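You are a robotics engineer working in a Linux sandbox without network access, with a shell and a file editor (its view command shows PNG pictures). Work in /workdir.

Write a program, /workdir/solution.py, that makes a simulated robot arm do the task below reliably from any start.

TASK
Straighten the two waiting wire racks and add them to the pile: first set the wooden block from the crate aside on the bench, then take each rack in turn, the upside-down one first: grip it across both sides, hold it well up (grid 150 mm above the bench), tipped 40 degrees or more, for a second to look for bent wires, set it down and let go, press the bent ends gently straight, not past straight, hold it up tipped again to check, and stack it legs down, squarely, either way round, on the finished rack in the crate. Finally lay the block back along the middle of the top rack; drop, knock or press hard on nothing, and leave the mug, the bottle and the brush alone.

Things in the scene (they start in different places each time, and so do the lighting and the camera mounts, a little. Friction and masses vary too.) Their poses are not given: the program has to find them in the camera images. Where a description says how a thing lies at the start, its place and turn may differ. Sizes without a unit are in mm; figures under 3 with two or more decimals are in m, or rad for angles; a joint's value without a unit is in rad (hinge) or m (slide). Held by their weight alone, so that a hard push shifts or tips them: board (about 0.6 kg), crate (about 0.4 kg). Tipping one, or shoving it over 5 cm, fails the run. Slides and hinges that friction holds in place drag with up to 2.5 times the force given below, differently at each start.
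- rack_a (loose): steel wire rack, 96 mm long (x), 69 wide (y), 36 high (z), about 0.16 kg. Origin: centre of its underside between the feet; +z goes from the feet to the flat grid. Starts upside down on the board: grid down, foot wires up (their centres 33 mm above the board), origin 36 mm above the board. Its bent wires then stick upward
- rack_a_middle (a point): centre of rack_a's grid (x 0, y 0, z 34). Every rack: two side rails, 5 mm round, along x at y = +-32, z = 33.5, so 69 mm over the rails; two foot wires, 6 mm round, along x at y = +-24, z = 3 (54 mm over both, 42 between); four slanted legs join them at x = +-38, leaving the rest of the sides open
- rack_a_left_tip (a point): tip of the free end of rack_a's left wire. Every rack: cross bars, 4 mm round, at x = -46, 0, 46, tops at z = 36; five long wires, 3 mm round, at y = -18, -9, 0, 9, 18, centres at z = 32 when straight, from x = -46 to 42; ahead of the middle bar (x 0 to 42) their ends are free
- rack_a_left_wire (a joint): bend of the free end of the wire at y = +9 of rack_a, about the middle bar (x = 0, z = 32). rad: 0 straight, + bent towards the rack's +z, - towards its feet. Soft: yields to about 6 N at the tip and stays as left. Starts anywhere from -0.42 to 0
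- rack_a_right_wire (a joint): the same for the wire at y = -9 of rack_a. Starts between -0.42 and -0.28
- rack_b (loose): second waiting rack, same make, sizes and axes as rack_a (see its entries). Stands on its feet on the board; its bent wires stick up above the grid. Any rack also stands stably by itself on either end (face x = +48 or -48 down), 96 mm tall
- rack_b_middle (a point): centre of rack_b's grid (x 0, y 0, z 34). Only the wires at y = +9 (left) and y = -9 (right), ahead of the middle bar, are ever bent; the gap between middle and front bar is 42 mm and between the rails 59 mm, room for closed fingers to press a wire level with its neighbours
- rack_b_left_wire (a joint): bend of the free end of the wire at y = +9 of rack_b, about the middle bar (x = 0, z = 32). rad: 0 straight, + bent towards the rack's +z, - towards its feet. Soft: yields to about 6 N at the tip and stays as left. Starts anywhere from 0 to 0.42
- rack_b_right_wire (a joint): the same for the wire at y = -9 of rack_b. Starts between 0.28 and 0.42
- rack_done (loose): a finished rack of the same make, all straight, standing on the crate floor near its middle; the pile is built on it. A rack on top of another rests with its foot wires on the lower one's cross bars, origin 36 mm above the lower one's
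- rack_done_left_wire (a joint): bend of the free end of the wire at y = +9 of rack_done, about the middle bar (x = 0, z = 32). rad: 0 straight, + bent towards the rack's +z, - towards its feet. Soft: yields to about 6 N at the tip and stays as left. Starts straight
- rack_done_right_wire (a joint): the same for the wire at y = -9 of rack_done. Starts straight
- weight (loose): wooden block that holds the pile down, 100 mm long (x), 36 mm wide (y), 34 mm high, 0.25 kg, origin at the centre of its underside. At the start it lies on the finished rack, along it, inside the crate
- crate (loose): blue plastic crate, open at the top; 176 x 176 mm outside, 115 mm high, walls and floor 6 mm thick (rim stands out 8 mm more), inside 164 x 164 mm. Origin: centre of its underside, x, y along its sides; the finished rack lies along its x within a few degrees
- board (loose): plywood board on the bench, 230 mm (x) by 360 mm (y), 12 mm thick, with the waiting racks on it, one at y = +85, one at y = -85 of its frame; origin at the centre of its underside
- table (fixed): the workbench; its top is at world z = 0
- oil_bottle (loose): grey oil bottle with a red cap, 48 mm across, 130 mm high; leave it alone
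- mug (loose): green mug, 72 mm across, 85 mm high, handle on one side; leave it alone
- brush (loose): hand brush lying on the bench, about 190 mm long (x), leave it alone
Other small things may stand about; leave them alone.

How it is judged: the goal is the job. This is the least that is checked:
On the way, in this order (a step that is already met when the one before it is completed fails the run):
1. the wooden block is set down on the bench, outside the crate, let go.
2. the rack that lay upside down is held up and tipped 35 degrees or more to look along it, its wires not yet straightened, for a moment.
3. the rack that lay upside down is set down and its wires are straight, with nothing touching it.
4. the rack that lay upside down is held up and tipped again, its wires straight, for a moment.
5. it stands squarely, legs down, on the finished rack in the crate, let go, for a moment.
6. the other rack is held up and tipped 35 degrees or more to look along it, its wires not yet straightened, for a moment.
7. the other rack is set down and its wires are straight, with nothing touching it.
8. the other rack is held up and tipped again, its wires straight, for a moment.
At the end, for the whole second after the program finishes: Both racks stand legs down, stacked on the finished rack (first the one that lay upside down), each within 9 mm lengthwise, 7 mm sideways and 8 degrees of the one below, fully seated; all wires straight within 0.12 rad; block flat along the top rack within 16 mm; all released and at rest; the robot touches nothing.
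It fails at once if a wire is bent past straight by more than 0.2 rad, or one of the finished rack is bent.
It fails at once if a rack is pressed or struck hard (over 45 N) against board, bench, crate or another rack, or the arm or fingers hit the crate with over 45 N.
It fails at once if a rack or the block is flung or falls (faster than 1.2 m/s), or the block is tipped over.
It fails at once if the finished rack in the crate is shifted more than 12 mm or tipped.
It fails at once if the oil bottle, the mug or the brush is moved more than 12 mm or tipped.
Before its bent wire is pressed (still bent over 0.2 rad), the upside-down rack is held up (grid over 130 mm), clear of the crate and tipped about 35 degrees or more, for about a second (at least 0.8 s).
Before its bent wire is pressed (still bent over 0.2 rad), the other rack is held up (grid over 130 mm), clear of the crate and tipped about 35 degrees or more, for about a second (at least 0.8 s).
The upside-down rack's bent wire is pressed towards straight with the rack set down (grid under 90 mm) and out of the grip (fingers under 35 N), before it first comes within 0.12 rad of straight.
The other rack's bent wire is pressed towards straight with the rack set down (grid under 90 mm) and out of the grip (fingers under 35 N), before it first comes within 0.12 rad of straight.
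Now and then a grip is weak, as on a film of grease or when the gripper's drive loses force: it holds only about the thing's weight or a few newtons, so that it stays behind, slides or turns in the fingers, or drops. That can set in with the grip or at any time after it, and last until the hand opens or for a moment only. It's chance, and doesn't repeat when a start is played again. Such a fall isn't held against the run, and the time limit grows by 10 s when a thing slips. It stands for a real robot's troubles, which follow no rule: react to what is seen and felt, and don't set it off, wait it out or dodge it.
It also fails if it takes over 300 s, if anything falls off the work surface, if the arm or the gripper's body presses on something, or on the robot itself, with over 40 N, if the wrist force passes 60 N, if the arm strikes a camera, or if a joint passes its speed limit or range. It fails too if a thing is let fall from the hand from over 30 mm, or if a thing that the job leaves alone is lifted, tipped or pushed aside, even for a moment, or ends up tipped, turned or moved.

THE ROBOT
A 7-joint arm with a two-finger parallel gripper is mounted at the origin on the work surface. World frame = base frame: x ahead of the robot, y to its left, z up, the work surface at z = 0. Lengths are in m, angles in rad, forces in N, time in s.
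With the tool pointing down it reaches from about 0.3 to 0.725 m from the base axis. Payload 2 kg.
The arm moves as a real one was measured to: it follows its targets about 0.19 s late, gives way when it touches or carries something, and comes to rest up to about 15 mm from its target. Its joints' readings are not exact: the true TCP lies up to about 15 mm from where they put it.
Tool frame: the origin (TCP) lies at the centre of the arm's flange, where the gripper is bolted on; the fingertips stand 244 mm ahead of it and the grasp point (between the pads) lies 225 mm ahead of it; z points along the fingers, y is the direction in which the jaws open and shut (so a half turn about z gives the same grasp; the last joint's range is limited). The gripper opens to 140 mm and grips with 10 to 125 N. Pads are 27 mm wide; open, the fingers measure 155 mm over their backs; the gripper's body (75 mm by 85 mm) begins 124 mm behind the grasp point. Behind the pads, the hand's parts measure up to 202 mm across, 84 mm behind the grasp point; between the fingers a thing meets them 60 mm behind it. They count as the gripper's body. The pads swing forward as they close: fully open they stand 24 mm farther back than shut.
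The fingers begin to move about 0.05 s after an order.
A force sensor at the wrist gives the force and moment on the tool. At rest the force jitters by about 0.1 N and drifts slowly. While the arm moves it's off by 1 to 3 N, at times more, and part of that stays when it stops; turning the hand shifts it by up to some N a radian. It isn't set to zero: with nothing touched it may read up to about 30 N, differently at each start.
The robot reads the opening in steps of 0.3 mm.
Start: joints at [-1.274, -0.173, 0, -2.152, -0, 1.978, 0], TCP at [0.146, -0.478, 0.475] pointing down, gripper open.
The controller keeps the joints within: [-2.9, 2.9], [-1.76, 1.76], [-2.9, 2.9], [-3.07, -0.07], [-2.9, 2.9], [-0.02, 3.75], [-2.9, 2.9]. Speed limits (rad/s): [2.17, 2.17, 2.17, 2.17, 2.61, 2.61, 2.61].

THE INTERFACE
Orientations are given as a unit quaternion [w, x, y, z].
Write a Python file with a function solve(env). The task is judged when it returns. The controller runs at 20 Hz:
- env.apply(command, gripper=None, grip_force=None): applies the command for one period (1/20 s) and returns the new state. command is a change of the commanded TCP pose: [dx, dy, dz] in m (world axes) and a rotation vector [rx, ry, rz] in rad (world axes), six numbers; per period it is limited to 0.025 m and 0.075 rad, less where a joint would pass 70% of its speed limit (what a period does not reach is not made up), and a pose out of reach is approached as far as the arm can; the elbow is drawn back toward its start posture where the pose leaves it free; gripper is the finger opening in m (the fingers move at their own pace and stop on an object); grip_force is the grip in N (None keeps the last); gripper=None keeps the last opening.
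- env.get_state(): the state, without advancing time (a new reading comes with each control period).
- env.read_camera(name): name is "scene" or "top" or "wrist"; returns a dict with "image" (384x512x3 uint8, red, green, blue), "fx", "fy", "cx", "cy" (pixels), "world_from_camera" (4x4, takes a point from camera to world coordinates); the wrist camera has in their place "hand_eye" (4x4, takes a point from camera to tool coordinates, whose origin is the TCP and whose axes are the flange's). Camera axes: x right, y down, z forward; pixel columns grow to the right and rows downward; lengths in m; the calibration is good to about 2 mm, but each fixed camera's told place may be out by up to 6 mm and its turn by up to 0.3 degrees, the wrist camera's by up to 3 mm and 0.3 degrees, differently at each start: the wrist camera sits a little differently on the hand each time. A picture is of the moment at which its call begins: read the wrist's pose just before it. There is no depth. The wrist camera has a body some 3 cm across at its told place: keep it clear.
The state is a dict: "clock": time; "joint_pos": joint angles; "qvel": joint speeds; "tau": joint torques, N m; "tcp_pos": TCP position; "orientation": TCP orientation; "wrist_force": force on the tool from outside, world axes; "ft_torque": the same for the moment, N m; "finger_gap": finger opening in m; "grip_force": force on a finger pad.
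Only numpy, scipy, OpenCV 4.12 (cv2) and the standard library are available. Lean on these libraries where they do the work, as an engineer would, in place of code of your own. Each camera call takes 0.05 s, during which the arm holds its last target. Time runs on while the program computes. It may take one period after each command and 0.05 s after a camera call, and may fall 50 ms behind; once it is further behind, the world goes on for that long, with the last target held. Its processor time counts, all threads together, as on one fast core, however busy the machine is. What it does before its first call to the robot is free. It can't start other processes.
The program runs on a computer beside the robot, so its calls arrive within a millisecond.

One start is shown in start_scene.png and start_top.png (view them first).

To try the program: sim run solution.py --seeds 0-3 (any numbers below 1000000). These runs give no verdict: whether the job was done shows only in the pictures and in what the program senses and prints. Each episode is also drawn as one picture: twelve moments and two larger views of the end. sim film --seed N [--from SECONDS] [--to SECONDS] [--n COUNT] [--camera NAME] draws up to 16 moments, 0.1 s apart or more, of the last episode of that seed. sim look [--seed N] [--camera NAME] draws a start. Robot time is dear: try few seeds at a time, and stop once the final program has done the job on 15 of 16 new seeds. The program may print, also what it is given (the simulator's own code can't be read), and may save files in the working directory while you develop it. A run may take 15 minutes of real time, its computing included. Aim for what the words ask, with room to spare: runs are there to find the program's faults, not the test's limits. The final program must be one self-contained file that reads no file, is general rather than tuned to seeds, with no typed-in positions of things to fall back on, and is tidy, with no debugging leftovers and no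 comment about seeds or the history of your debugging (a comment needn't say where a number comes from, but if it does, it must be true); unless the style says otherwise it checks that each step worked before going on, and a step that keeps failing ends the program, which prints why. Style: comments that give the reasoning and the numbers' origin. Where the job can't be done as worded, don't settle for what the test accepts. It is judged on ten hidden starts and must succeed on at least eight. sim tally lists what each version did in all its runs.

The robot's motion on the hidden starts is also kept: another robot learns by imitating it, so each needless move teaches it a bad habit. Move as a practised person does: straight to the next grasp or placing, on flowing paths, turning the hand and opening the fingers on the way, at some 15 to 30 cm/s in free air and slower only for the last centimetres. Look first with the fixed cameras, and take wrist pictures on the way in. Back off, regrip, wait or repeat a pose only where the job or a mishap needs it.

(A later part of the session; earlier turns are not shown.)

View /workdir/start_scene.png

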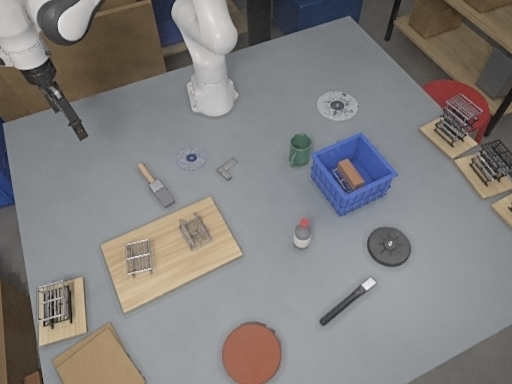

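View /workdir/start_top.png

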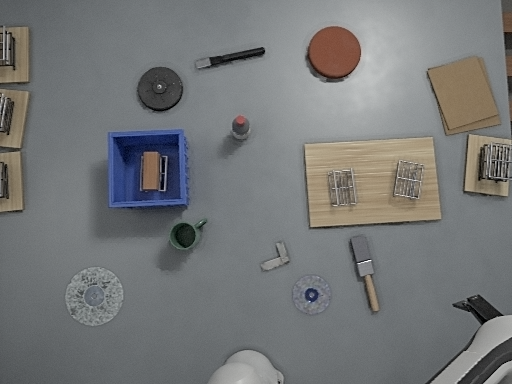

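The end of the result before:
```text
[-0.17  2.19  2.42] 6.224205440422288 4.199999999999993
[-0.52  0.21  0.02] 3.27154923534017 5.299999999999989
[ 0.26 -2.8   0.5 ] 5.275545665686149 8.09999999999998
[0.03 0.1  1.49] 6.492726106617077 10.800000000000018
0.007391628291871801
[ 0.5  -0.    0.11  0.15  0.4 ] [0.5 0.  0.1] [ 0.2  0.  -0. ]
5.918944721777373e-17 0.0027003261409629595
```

```bash
cd /workdir; sim run dev/t.py --seeds 0-1
```

```text
seed 0: ran (95.45 s)
  peaks (forces smoothed over 0.04 s; joint_speed as a share of its limit): {'wrist_N': 22.75, 'joint_speed': 0.59}
  printed:
    tag 7282
    survey [0.5209 0.3318] [array([ 0.5036, -0.3938]), array([ 0.4818, -0.2266])] [array([0.6685, 0.0077, 0.125 ])] [ 0.5299 -0.0106  0.    ] [-2.4653 -0.099   2.3076]
       fit 0.99 lean 0.0 block 4.2 [ 4.8011 -7.7422 -2.6226] [530.9308 326.8332  56.3774]
       fit 0.93 lean 1.5 pile 4.2 [ 3.2733 -6.419   0.3938] [529.403  328.1564  24.3938] -17.1
       grasp err [-0.2803 -0.2938 -0.5939] [0.0116 0.1034 0.0594] 5.3
       held 1.00 8.7 [ -2.7992   1.409  242.2382] moved 7.6 turned [-5.446  -0.4591  0.1249] gap 34.1 f 47
       touch -4.2 [-0.7052 -0.0366] [0.0125 0.0649 0.0873] 10.1
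       fit 0.96 lean 2.4    fit 0.61 lean 5.2 glance
       fit 0.95 lean 2.3 upside-down rack 13.1 [4.5476 0.2715 0.8001] [ 503.4346 -404.0406   27.7418]
       grasp err [-0.2277 -0.5681  0.2263] [-0.0375  0.0921  0.1261] 14.0
       held 0.85 17.7 [ -1.5526   0.062  234.7652] moved 5.6 turned [-2.4399 -1.9657  0.3182] gap 51.8 f 40
       held 0.85 18.4 [ -1.5697  -0.0959 234.4546] moved 0.3 turned [-0.4653 -0.3056  0.1298] gap 51.8 f 40
       hold: tip 53 grid z 196
       held 0.96 20.0 [ -2.365    0.4672 236.7129] moved 2.5 turned [ 1.094   2.8931 -0.8395] gap 51.8 f 40
       touch 4.5 [-1.707   0.9226] [ 0.0028  0.3089 -0.1049] 21.0
       fit 0.95 lean 1.0 upside-down rack 21.3 [-0.8824 -0.0216 -2.9577] [ 460.4547 -387.0682   29.2538]
       wires 0 [0.   0.25] [ 0.      0.008   0.011  -0.1844]
       press: stop 2.4 gave 14.9 limit 21.9 force 22.0 lat [1.704  1.5564] 24.4
       press: stop 2.4 gave 0.9 limit 20.0 force 20.6 lat [-1.1112  0.5633] 27.7
       fit 0.94 lean 2.1 upside-down rack 30.0 [-10.5069  12.9943  -4.4018] [ 449.9478 -374.0739   24.852 ]
       grasp err [-0.193   0.9717 -1.9264] [ 0.4192 -0.194  -0.0448] 30.9
       held 0.90 33.2 [ 13.1507  -0.1317 233.9022] moved 1.9 turned [-1.2126  1.675   0.2071] gap 51.8 f 41
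       held 0.89 34.0 [ 13.3691  -0.1156 234.0349] moved 0.3 turned [ 0.0149 -0.3596  0.0489] gap 51.8 f 41
       hold: tip 51 grid z 191
       wires 0 [ 0.  -0.1] [0.     0.0129 0.     0.    ]
       held 0.56 35.6 [  9.9486   1.0864 231.0028] moved 4.7 turned [-2.5038 -4.6621 -1.5818] gap 51.8 f 41
       touch 8.1 [-0.4298  1.4242] [ 0.2758 -0.0631 -0.1539] 36.6
       fit 0.80 lean 1.4 upside-down rack 39.1 [-13.1082   1.2789  -7.636 ] [ 447.7957 -387.2271   55.3342]
       grasp err [-1.3944  0.3679 -1.5798] [-0.1941  0.449   0.252 ] 40.0
       held 0.90 44.0 [ -1.089    0.1055 240.8221] moved 1.7 turned [-0.0708  1.3778 -0.0216] gap 66.7 f 42
       fit 0.97 lean 1.6 pile 44.1 [-1.6905  1.2891  2.3773] [527.7125 329.4455  26.7711] -16.7
       held 0.84 45.0 [ -1.1949  -0.0529 240.1842] moved 0.7 turned [0.3699 0.3076 0.4787] gap 66.7 f 42
       fit 0.96 lean 1.2 pile 45.0 [-3.0668 -0.1818 -0.3705] [524.6456 329.2637  26.4006] -16.7
       touch -0.6 [-2.2154 -1.0231] [-0.2049  0.3652  0.0505] 46.3
       STACKED 0.92 [ 0.7813  0.9908 36.71  ] -0.2 deg 46.6
       fit 0.96 lean 2.4    fit 0.51 lean 1.5 glance
       fit 0.96 lean 2.2 standing rack 50.0 [-0.7154 -0.9943  2.5804] [ 480.1502 -234.6804   28.5783]
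       grasp err [-0.9691  0.3865  0.4026] [0.0529 0.0272 0.0308] 51.0
       held 0.94 53.6 [ -0.4441   0.2127 237.3645] moved 3.0 turned [-1.3209  0.4321 -0.1946] gap 66.7 f 41
       held 0.94 54.3 [ -0.41     0.2245 237.5004] moved 0.1 turned [ 0.0279  0.0213 -0.0308] gap 66.7 f 41
       hold: tip 50 grid z 213
       held 0.91 55.9 [ -0.2587   0.2095 237.7953] moved 0.3 turned [ 0.0232  0.1521 -0.1054] gap 66.7 f 41
       touch 2.6 [-0.768   0.5132] [0.1144 0.0082 0.129 ] 56.9
       fit 0.94 lean 1.8 standing rack 57.2 [ 0.1593  0.5782 -1.1133] [ 510.3034 -239.0512   30.104 ]
       wires 0 [0.1  0.35] [ 0.0369  0.5386  0.     -0.1133]
       press: stop 1.6 gave 16.4 limit 19.8 force 20.4 lat [-1.2665 -2.2951] 60.3
       press: stop 1.5 gave 0.8 limit 20.0 force 20.1 lat [-0.4665  0.7266] 63.5
       fit 0.96 lean 1.7 standing rack 65.0 [-14.7907   2.8639  -1.4785] [ 495.5127 -236.1872   28.6255]
       grasp err [-0.8645 -0.2435 -0.2968] [0.1371 0.0668 0.0048] 65.8
       held 0.98 68.2 [ -8.6735  -0.0173 238.8777] moved 1.0 turned [-0.7992 -1.1833 -0.1103] gap 66.7 f 41
       held 0.98 68.9 [ -8.6916  -0.0185 238.8476] moved 0.0 turned [-0.0058 -0.0021 -0.001 ] gap 66.7 f 41
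       hold: tip 51 grid z 212
       wires 0 [ 0.15 -0.  ] [0.0713 0.     0.     0.    ]
    69.0 s, standing rack: a wire is still bent
       held 0.91 70.3 [ -8.4018   0.0489 240.0909] moved 1.3 turned [ 0.148  -0.3531  0.1443] gap 66.7 f 41
       touch -0.4 [-1.7686  0.9685] [0.1264 0.1519 0.1352] 71.5
       fit 0.97 lean 2.0 standing rack 72.5 [1.778  0.1858 1.3026] [ 512.9637 -239.9096   29.5515]
       wires 0 [ 0.15 -0.  ] [0.0802 0.     0.     0.    ]
       press: stop 2.4 gave 6.6 limit 16.9 force 17.3 lat [-1.3454  0.1372] 75.0
       fit 0.97 lean 2.0 standing rack 76.5 [-6.5568  2.8448 -0.8751] [ 506.4069 -237.0648   28.6764]
       grasp err [-0.6259  0.6237 -0.3863] [ 0.2296  0.0734 -0.0579] 77.3
       held 0.98 79.7 [ -7.6748   0.008  239.0164] moved 1.0 turned [-0.8739 -1.1867 -0.3249] gap 66.7 f 41
       held 0.98 80.4 [ -7.6738   0.0102 239.0317] moved 0.0 turned [-0.0198  0.004  -0.0055] gap 66.7 f 41
       hold: tip 51 grid z 212
       wires 0 [ 0.05 -0.  ] [0.0187 0.     0.     0.    ]
       held 0.76 83.0 [ -7.8302   0.1001 238.9463] moved 0.2 turned [-0.1046 -0.2646 -0.0436] gap 66.7 f 41
       fit 0.98 lean 0.5 pile 83.1 [ 4.4785 -5.4488  1.5477] [530.5693 325.2189  64.1168] 163.7
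       held 0.65 83.7 [ -8.0067  -0.0258 238.3193] moved 0.7 turned [ 0.5123 -0.2337  0.0242] gap 66.7 f 41
       fit 0.96 lean 0.4 pile 83.8 [-0.5588  4.8242 -2.8977] [530.0105 330.0431  61.2191] 163.1
       touch 1.1 [-2.2639 -1.6413] [-0.1786  0.4526 -0.1653] 85.1
       STACKED 0.90 [-4.2699 -2.4577 36.6295] -0.8 deg 85.5
       fit 1.00 lean 0.0 block 87.9 [ 1.424  -0.8119 -1.2842] [532.0423 -11.3738  11.5599]
       grasp err [-1.184   0.1706 -0.1606] [0.0661 0.1121 0.0117] 88.8
       held 0.99 91.4 [ -2.9516   0.0997 234.7619] moved 2.6 turned [ 0.1039  1.7799 -0.1903] gap 34.8 f 41
       fit 0.93 lean 0.3 pile 91.5 [ 3.9851 -6.1224 -2.1826] [536.5781 325.3336  95.8544] -17.2
       held 0.99 91.8 [ -3.2197  -0.164  234.1867] moved 0.7 turned [ 0.3772 -0.5521  0.1722] gap 34.8 f 41
       fit 0.95 lean 3.5 pile 91.9 [ 6.1451 -2.2209 -7.9954] [542.7232 323.1127  87.859 ] -18.2
       touch 4.7 [-1.1714 -0.1856] [-0.0868  0.1852 -0.0384] 93.0
       fit 0.99 lean 0.0 block 93.9 [ 0.9545 -1.0337 -1.216 ] [544.8778 322.2762 126.2881]
       fit 0.98 lean 0.3 pile 94.0 [-6.6168  1.928   9.2322] [536.1064 325.0406  97.0912] -17.8
       BLOCK [ 9.1965  0.0532 29.1969] -1.1 deg
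    Done.
seed 1: ran (176.69 s, 0.09 s of it while the program computed)
  peaks (forces smoothed over 0.04 s; joint_speed as a share of its limit): {'wrist_N': 22.0, 'joint_speed': 0.58}
  printed:
    tag 2074
    survey [0.5367 0.3757] [array([ 0.5408, -0.1615]), array([ 0.5354, -0.3328])] [array([0.6648, 0.0269, 0.125 ])] [0.539  0.1093 0.    ] [-2.259  -2.5326  1.9194]
       fit 0.99 lean 0.0 block 4.3 [ 19.4712 -16.4171  -9.0759] [556.1081 356.6617  49.9241]
       fit 0.90 lean 2.8 pile 4.5 [11.3972 -8.7176 -0.7548] [548.0341 364.3612  23.2452] 12.4
       grasp err [-0.1955 -0.3996 -0.8373] [-0.1044  0.0642  0.1505] 5.5
       held 0.99 8.6 [ -5.0801   0.7795 232.9924] moved 6.8 turned [-2.3774 -1.3222  1.7603] gap 34.8 f 40
       touch -3.0 [-0.5572 -0.1061] [0.0533 0.0386 0.0275] 10.1
       fit 0.91 lean 1.7    fit 0.55 lean 2.6 glance
       fit 0.95 lean 1.7 upside-down rack 12.7 [-0.93   -0.727   0.3427] [ 550.6331 -179.7975   28.0485]
       grasp err [-0.2973  0.1441 -0.124 ] [0.071  0.0032 0.0335] 13.7
       held 0.68 17.1 [  0.5827   0.149  239.1874] moved 1.5 turned [-3.831  -0.867   0.7031] gap 51.8 f 40
       held 0.71 17.9 [  0.5773  -0.5414 237.3733] moved 1.9 turned [-1.8716 -0.8384  0.3785] gap 51.8 f 40
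       hold: tip 52 grid z 193
       held 0.97 19.4 [ -0.8244   0.7705 237.3924] moved 1.9 turned [ 4.298   2.5062 -1.1318] gap 51.8 f 40
       touch 3.8 [-1.4765  0.2725] [-0.0112  0.204  -0.1223] 20.6
       fit 0.93 lean 1.3 upside-down rack 20.9 [-1.0332 -0.1504 -3.2335] [ 554.0182 -183.5754   28.5826]
       wires 0 [0.25 0.25] [ 0.0288  0.0007  0.     -0.0906]
       press: stop 3.1 gave 16.9 limit 18.3 force 18.9 lat [-0.1999  2.9977] 23.8
       press: stop 3.1 gave 1.4 limit 20.0 force 20.4 lat [-0.7546 -0.0568] 26.9
       fit 0.90 lean 2.0 upside-down rack 29.1 [-16.8073   9.51    -3.5535] [ 537.2109 -174.0654   25.029 ]
       grasp err [-0.3236  0.9271 -2.0343] [ 0.3315  0.0118 -0.0525] 30.1
       held 0.87 32.4 [ 13.7792   0.4316 234.6883] moved 1.0 turned [-0.6709  1.2857  0.162 ] gap 51.8 f 41
       held 0.87 33.1 [ 13.6053   0.4111 234.794 ] moved 0.2 turned [-0.0248  0.3606  0.0137] gap 51.8 f 41
       hold: tip 52 grid z 190
       wires 0 [ 0.2 -0.1] [0.19   0.0125 0.     0.    ]
    33.3 s, upside-down rack: a wire is still bent
       held 0.91 34.7 [ 13.1078   0.159  232.8066] moved 2.1 turned [-0.1483  0.3041  0.6341] gap 51.8 f 41
       touch 3.8 [-2.838  -1.6568] [-0.452   0.3609  0.2436] 36.0
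       fit 0.94 lean 1.4 upside-down rack 37.4 [ 4.8814 -1.8222 -1.2829] [ 561.8266 -183.6169   27.5728]
       wires 0 [ 0.2 -0.1] [0.1879 0.014  0.     0.    ]
       press: stop 4.3 gave 8.5 limit 17.6 force 17.8 lat [0.1582 1.2735] 40.0
    40.5 s, upside-down rack: the fingers stopped 4 mm from the level of the wires
       fit 0.63 lean 5.5    fit 0.96 lean 2.3    fit 0.57 lean 4.4    fit 0.61 lean 5.9    FOUND 0.96 back [ 555.7872 -188.7662   26.5724] lean 0.0
       fit 0.95 lean 2.1 upside-down rack 44.0 [3.3916 2.8048 1.1328] [ 559.1788 -185.9614   27.7052]
       wires 0 [-0.1 -0.1] [0.0039 0.007  0.0046 0.0015]
       press: stop 4.1 gave 0.8 limit 20.0 force 20.4 lat [-0.5019 -0.2706] 46.9
    47.5 s, upside-down rack: the fingers stopped 4 mm from the level of the wires
       fit 0.53 lean 6.3    fit 0.95 lean 2.3    fit 0.55 lean 3.2    fit 0.59 lean 5.0    FOUND 0.95 back [ 551.1245 -188.1721   27.0245] lean 0.0
       fit 0.94 lean 1.4 upside-down rack 50.9 [3.9058 4.3338 0.5091] [ 555.0303 -183.8383   27.5337]
       wires 0 [-0.1 -0.1] [0.0051 0.0092 0.008  0.0032]
       press: stop 4.2 gave 0.8 limit 20.0 force 21.0 lat [-0.404   0.0606] 54.0
    54.6 s, upside-down rack: the fingers stopped 4 mm from the level of the wires
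       fit 0.61 lean 5.5    fit 0.95 lean 2.2    fit 0.54 lean 6.6    fit 0.58 lean 7.0    FOUND 0.95 back [ 546.7879 -186.6386   27.343 ] lean 0.0
       fit 0.95 lean 2.3 upside-down rack 58.0 [2.7821 3.6189 0.6642] [ 549.57   -183.0197   28.0072]
       wires 0 [-0.1 -0.1] [0.0027 0.0072 0.0049 0.0009]
       press: stop 3.7 gave 0.8 limit 20.0 force 20.9 lat [-0.3033  0.4483] 61.0
       fit 0.94 lean 1.2 upside-down rack 63.2 [-7.5242  5.7859 -1.6436] [ 542.0458 -177.2338   26.3636]
       grasp err [-0.4658 -2.3056 -0.1142] [ 0.0118 -0.0253 -0.0035] 64.1
       held 0.87 66.5 [ 15.2308   0.2683 234.8485] moved 1.6 turned [-0.5544  1.1898  0.1716] gap 51.8 f 41
       held 0.87 67.2 [ 15.363    0.3193 235.2035] moved 0.4 turned [-0.0407  0.0137  0.0391] gap 51.8 f 41
       hold: tip 52 grid z 189
       wires 1 [0.05 0.05] [0.     0.     0.0025 0.    ]
       held 0.68 68.5 [ 16.0051   0.3567 237.1888] moved 2.1 turned [-0.8044 -0.1262  1.1773] gap 51.8 f 41
       touch 3.4 [-2.1514  1.5086] [ 0.3027  0.2838 -0.0132] 69.5
       fit 0.76 lean 1.9 upside-down rack 71.8 [-9.0563  5.0321 -4.9925] [ 542.6672 -179.496    54.7895]
       grasp err [-1.8923 -0.7494 -0.9522] [-0.0594  0.2559  0.1977] 72.7
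       held 0.76 76.3 [ -0.4117   0.4347 240.2925] moved 0.9 turned [-0.3288  1.7644 -0.1838] gap 66.7 f 42
       fit 0.94 lean 1.7 pile 76.4 [-1.2032 -0.0121 -0.6417] [546.8309 364.3492  22.6034] 13.9
       held 0.84 77.2 [ -0.8069   0.6122 239.9183] moved 0.6 turned [-0.23   -0.2229 -0.0306] gap 66.7 f 42
       fit 0.93 lean 1.1 pile 77.3 [-0.2537  2.7842  2.3402] [546.5772 367.1333  24.9436] 14.3
       touch 1.2 [-3.1045 -1.3956] [-0.2209  0.4825 -0.036 ] 78.5
       STACKED 0.89 [ 1.8745  0.236  37.6289] -1.0 deg 78.9
       fit 0.97 lean 3.2    fit 0.56 lean 1.3 glance
       fit 0.95 lean 2.2 standing rack 82.9 [ 1.1965 -1.9523  5.4237] [ 540.6799 -351.2313   29.0427]
       grasp err [-0.378  -0.5563 -0.0539] [-0.0835  0.1171  0.1399] 83.8
       held 0.77 86.2 [  1.0142   0.6341 239.6449] moved 1.6 turned [-0.0712  0.682  -0.2255] gap 66.7 f 41
       held 0.77 86.8 [  1.3959   0.7707 240.1691] moved 0.7 turned [-0.2362 -0.5407  0.0017] gap 66.7 f 41
       hold: tip 50 grid z 211
       held 0.97 88.3 [ -0.1065   0.5336 237.6013] moved 3.0 turned [-1.0327 -0.592   0.1729] gap 66.7 f 41
       touch 2.7 [-0.7074  0.4468] [0.0959 0.0218 0.108 ] 89.5
       fit 0.95 lean 1.9 standing rack 89.8 [ 0.3966  0.6165 -1.3624] [ 509.1986 -318.7819   30.4148]
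       wires 0 [-0.    0.25] [ 0.      0.2175  0.0037 -0.0685]
       press: stop 1.6 gave 13.5 limit 15.6 force 16.0 lat [-1.9041 -1.6402] 92.6
       press: stop 1.4 gave 1.2 limit 20.0 force 20.4 lat [-0.2553  0.3422] 95.8
       fit 0.97 lean 1.8 standing rack 97.3 [-10.4802   3.7578  -1.9727] [ 498.7184 -315.0241   28.4421]
       grasp err [-1.5553 -0.3668 -0.3786] [0.0769 0.1568 0.1371] 98.2
       held 0.89 100.5 [ -9.1106   0.1449 238.3564] moved 1.4 turned [-0.4417 -1.4307  0.1027] gap 66.7 f 41
       held 0.89 101.2 [ -9.2668   0.068  237.8135] moved 0.6 turned [ 0.125  -0.129   0.1008] gap 66.7 f 41
       hold: tip 52 grid z 213
       wires 0 [0.15 0.05] [0.0123 0.0028 0.     0.    ]
    101.4 s, standing rack: a wire is still bent
       held 0.96 102.7 [ -9.2426   0.2282 238.3193] moved 0.5 turned [-0.3818  0.2612 -0.1092] gap 66.7 f 41
       touch 1.1 [-2.3934  0.612 ] [0.1229 0.2056 0.1776] 103.8
       fit 0.97 lean 2.0 standing rack 104.8 [ 2.1509  0.7734 -0.2928] [ 512.683  -318.7979   29.2241]
       wires 0 [0.2  0.05] [0.0204 0.0084 0.     0.    ]
       press: stop 2.6 gave 0.9 limit 20.0 force 20.2 lat [-0.5369  0.6485] 107.7
       press: stop 2.4 gave 0.9 limit 20.0 force 20.7 lat [-0.6579  0.0702] 111.0
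       fit 0.97 lean 1.9 standing rack 112.5 [-11.4923   6.7012  -0.7868] [ 501.1906 -312.0967   28.4373]
       grasp err [-1.2192  0.0667 -0.425 ] [0.2653 0.0115 0.0121] 113.4
       held 0.90 115.7 [ -8.2844   0.077  238.0752] moved 2.0 turned [-0.3895 -1.3068 -0.0426] gap 66.7 f 41
       held 0.90 116.5 [ -8.326    0.0881 238.0485] moved 0.1 turned [-0.0078  0.0348 -0.0545] gap 66.7 f 41
       hold: tip 51 grid z 213
       wires 0 [ 0.15 -0.  ] [0.0146 0.     0.     0.    ]
    116.6 s, standing rack: a wire is still bent
       held 0.95 118.0 [ -8.1665   0.2445 238.7637] moved 0.7 turned [-0.1913  0.029   0.0461] gap 66.7 f 41
       touch 0.9 [-1.9937  0.2957] [0.0469 0.1426 0.1828] 119.1
       fit 0.97 lean 2.0 standing rack 120.1 [ 2.0903  0.762  -0.3506] [ 511.1155 -308.5334   29.0336]
       wires 0 [0.2  0.05] [0.0227 0.0052 0.     0.    ]
       press: stop 2.7 gave 0.9 limit 20.0 force 20.0 lat [-0.6325  0.5629] 122.8
       press: stop 2.6 gave 0.9 limit 20.0 force 20.9 lat [-0.8027  0.018 ] 126.1
       fit 0.97 lean 1.8 standing rack 127.7 [-11.9541   6.6663  -0.5893] [ 499.1614 -301.8671   28.4443]
       grasp err [-0.8044  0.3881 -0.3123] [ 0.3331 -0.0525 -0.0441] 128.5
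       held 0.90 130.8 [ -7.3502   0.1114 238.6227] moved 1.5 turned [-0.4634 -1.3811 -0.117 ] gap 66.7 f 41
       held 0.90 131.6 [ -7.3269   0.1219 238.688 ] moved 0.1 turned [ 0.0238  0.0965 -0.0109] gap 66.7 f 41
       hold: tip 51 grid z 212
       wires 0 [0.15 0.05] [0.0114 0.0036 0.     0.    ]
    131.7 s, standing rack: a wire is still bent
       held 0.95 133.0 [ -7.3506   0.2529 239.0315] moved 0.4 turned [-0.1218 -0.0116 -0.007 ] gap 66.7 f 41
       touch 0.9 [-2.2205  0.6817] [0.1365 0.1784 0.1556] 134.2
       fit 0.97 lean 2.1 standing rack 135.2 [2.0585 0.8621 0.0434] [ 510.2309 -298.9055   29.3567]
       wires 0 [0.15 0.05] [0.0188 0.0087 0.     0.    ]
       press: stop 2.4 gave 2.0 limit 20.0 force 20.2 lat [-0.6787  0.5346] 137.9
       press: stop 2.2 gave 0.9 limit 20.0 force 20.6 lat [-0.8078  0.0817] 141.2
       fit 0.97 lean 1.9 standing rack 142.7 [-11.9972   6.2688  -0.6895] [ 498.2337 -292.6368   28.6673]
       grasp err [-0.7852  0.3056 -0.3207] [ 0.3253 -0.0432 -0.0535] 143.6
       held 0.89 145.8 [ -7.5813   0.1046 238.7168] moved 1.4 turned [-0.4143 -1.3388 -0.1546] gap 66.7 f 41
       held 0.89 146.6 [ -7.4734   0.1304 238.9445] moved 0.3 turned [-0.0616  0.1005 -0.0221] gap 66.7 f 41
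       hold: tip 51 grid z 212
       wires 0 [0.15 0.05] [0.0114 0.0029 0.     0.    ]
    146.8 s, standing rack: a wire is still bent
       held 0.95 148.1 [ -7.505    0.2397 239.1422] moved 0.2 turned [-0.0513 -0.0877  0.0437] gap 66.7 f 41
       touch 0.7 [-2.0976  0.5485] [0.118  0.1545 0.1462] 149.2
       fit 0.97 lean 2.0 standing rack 150.2 [ 2.1859  0.9274 -0.0687] [ 509.1371 -288.762    29.3159]
       wires 0 [0.15 0.05] [0.0191 0.0084 0.     0.    ]
       press: stop 2.4 gave 0.9 limit 20.0 force 20.2 lat [-0.7204  0.477 ] 153.1
       press: stop 2.3 gave 0.9 limit 20.0 force 20.7 lat [-0.9326 -0.0062] 156.3
       fit 0.97 lean 1.9 standing rack 157.9 [-12.0294   5.9938  -0.9082] [ 497.1077 -282.7682   28.4076]
       grasp err [-1.9511 -0.7133 -0.5208] [0.1095 0.1835 0.1591] 158.8
       held 0.88 161.1 [ -8.7092   0.0883 238.4238] moved 1.5 turned [-0.2349 -1.1971  0.0355] gap 66.7 f 41
       held 0.88 161.8 [ -8.7798   0.0794 238.226 ] moved 0.2 turned [-0.0591 -0.0505 -0.0014] gap 66.7 f 41
       hold: tip 51 grid z 213
       wires 0 [0.1  0.05] [0.0073 0.0024 0.     0.    ]
       held 0.78 164.7 [ -9.0975   0.2064 237.3862] moved 0.9 turned [-0.5243 -0.1274  0.0737] gap 66.7 f 41
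       fit 0.91 lean 0.5 pile 164.8 [ 5.9399 -4.8245 -0.6022] [553.9647 363.7256  62.7164] 13.4
       held 0.74 165.3 [ -8.9824   0.3189 238.5995] moved 1.2 turned [ 0.2894 -0.4802 -0.1624] gap 66.7 f 41
       fit 0.90 lean 0.3 pile 165.4 [-2.1725  4.3926 -1.0861] [551.7922 368.1181  61.6304] 13.5
       touch 0.3 [-2.1497 -1.6489] [-0.2396  0.4113 -0.1336] 166.8
       STACKED 0.93 [ 3.8355 -0.2078 37.0176] -0.4 deg 167.2
       fit 1.00 lean 0.0 block 169.3 [ 1.6754 -0.9558 -2.6554] [541.2737 108.413   11.3347]
       grasp err [-1.1927 -0.0635 -0.2939] [ 0.0664  0.1393 -0.0026] 170.2
       held 0.99 172.5 [ -1.7838   0.7123 235.695 ] moved 1.4 turned [-0.3926  1.0498 -0.0775] gap 34.8 f 41
       fit 0.86 lean 1.2 pile 172.6 [  3.3584  -4.5592 -11.3848] [557.6651 365.2641  86.7054] 13.6
       held 0.99 172.8 [ -1.9374   0.7865 235.5442] moved 0.2 turned [-0.2629 -0.0098  0.0106] gap 34.8 f 41
       fit 0.97 lean 1.1 pile 172.9 [-0.0555 -0.3043  7.4274] [557.6096 364.9597  94.1328] 11.5
       touch -3.0 [-1.6997 -0.3042] [-0.0873  0.2821  0.0366] 174.2
       fit 0.99 lean 0.0 block 175.1 [ 0.8557 -0.4969 -0.7655] [560.216  364.7843 125.342 ]
       fit 0.87 lean 2.4 pile 175.2 [-2.6594  0.6367 -0.1554] [554.9502 365.5964  93.9774] 8.4
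       BLOCK [ 5.0912 -1.571  31.3646] 2.5 deg
    Done.
seed 0 drawn, picture: /workdir/pics/film_6_0.png
seed 1 drawn, picture: /workdir/pics/film_6_1.png
2 run
```

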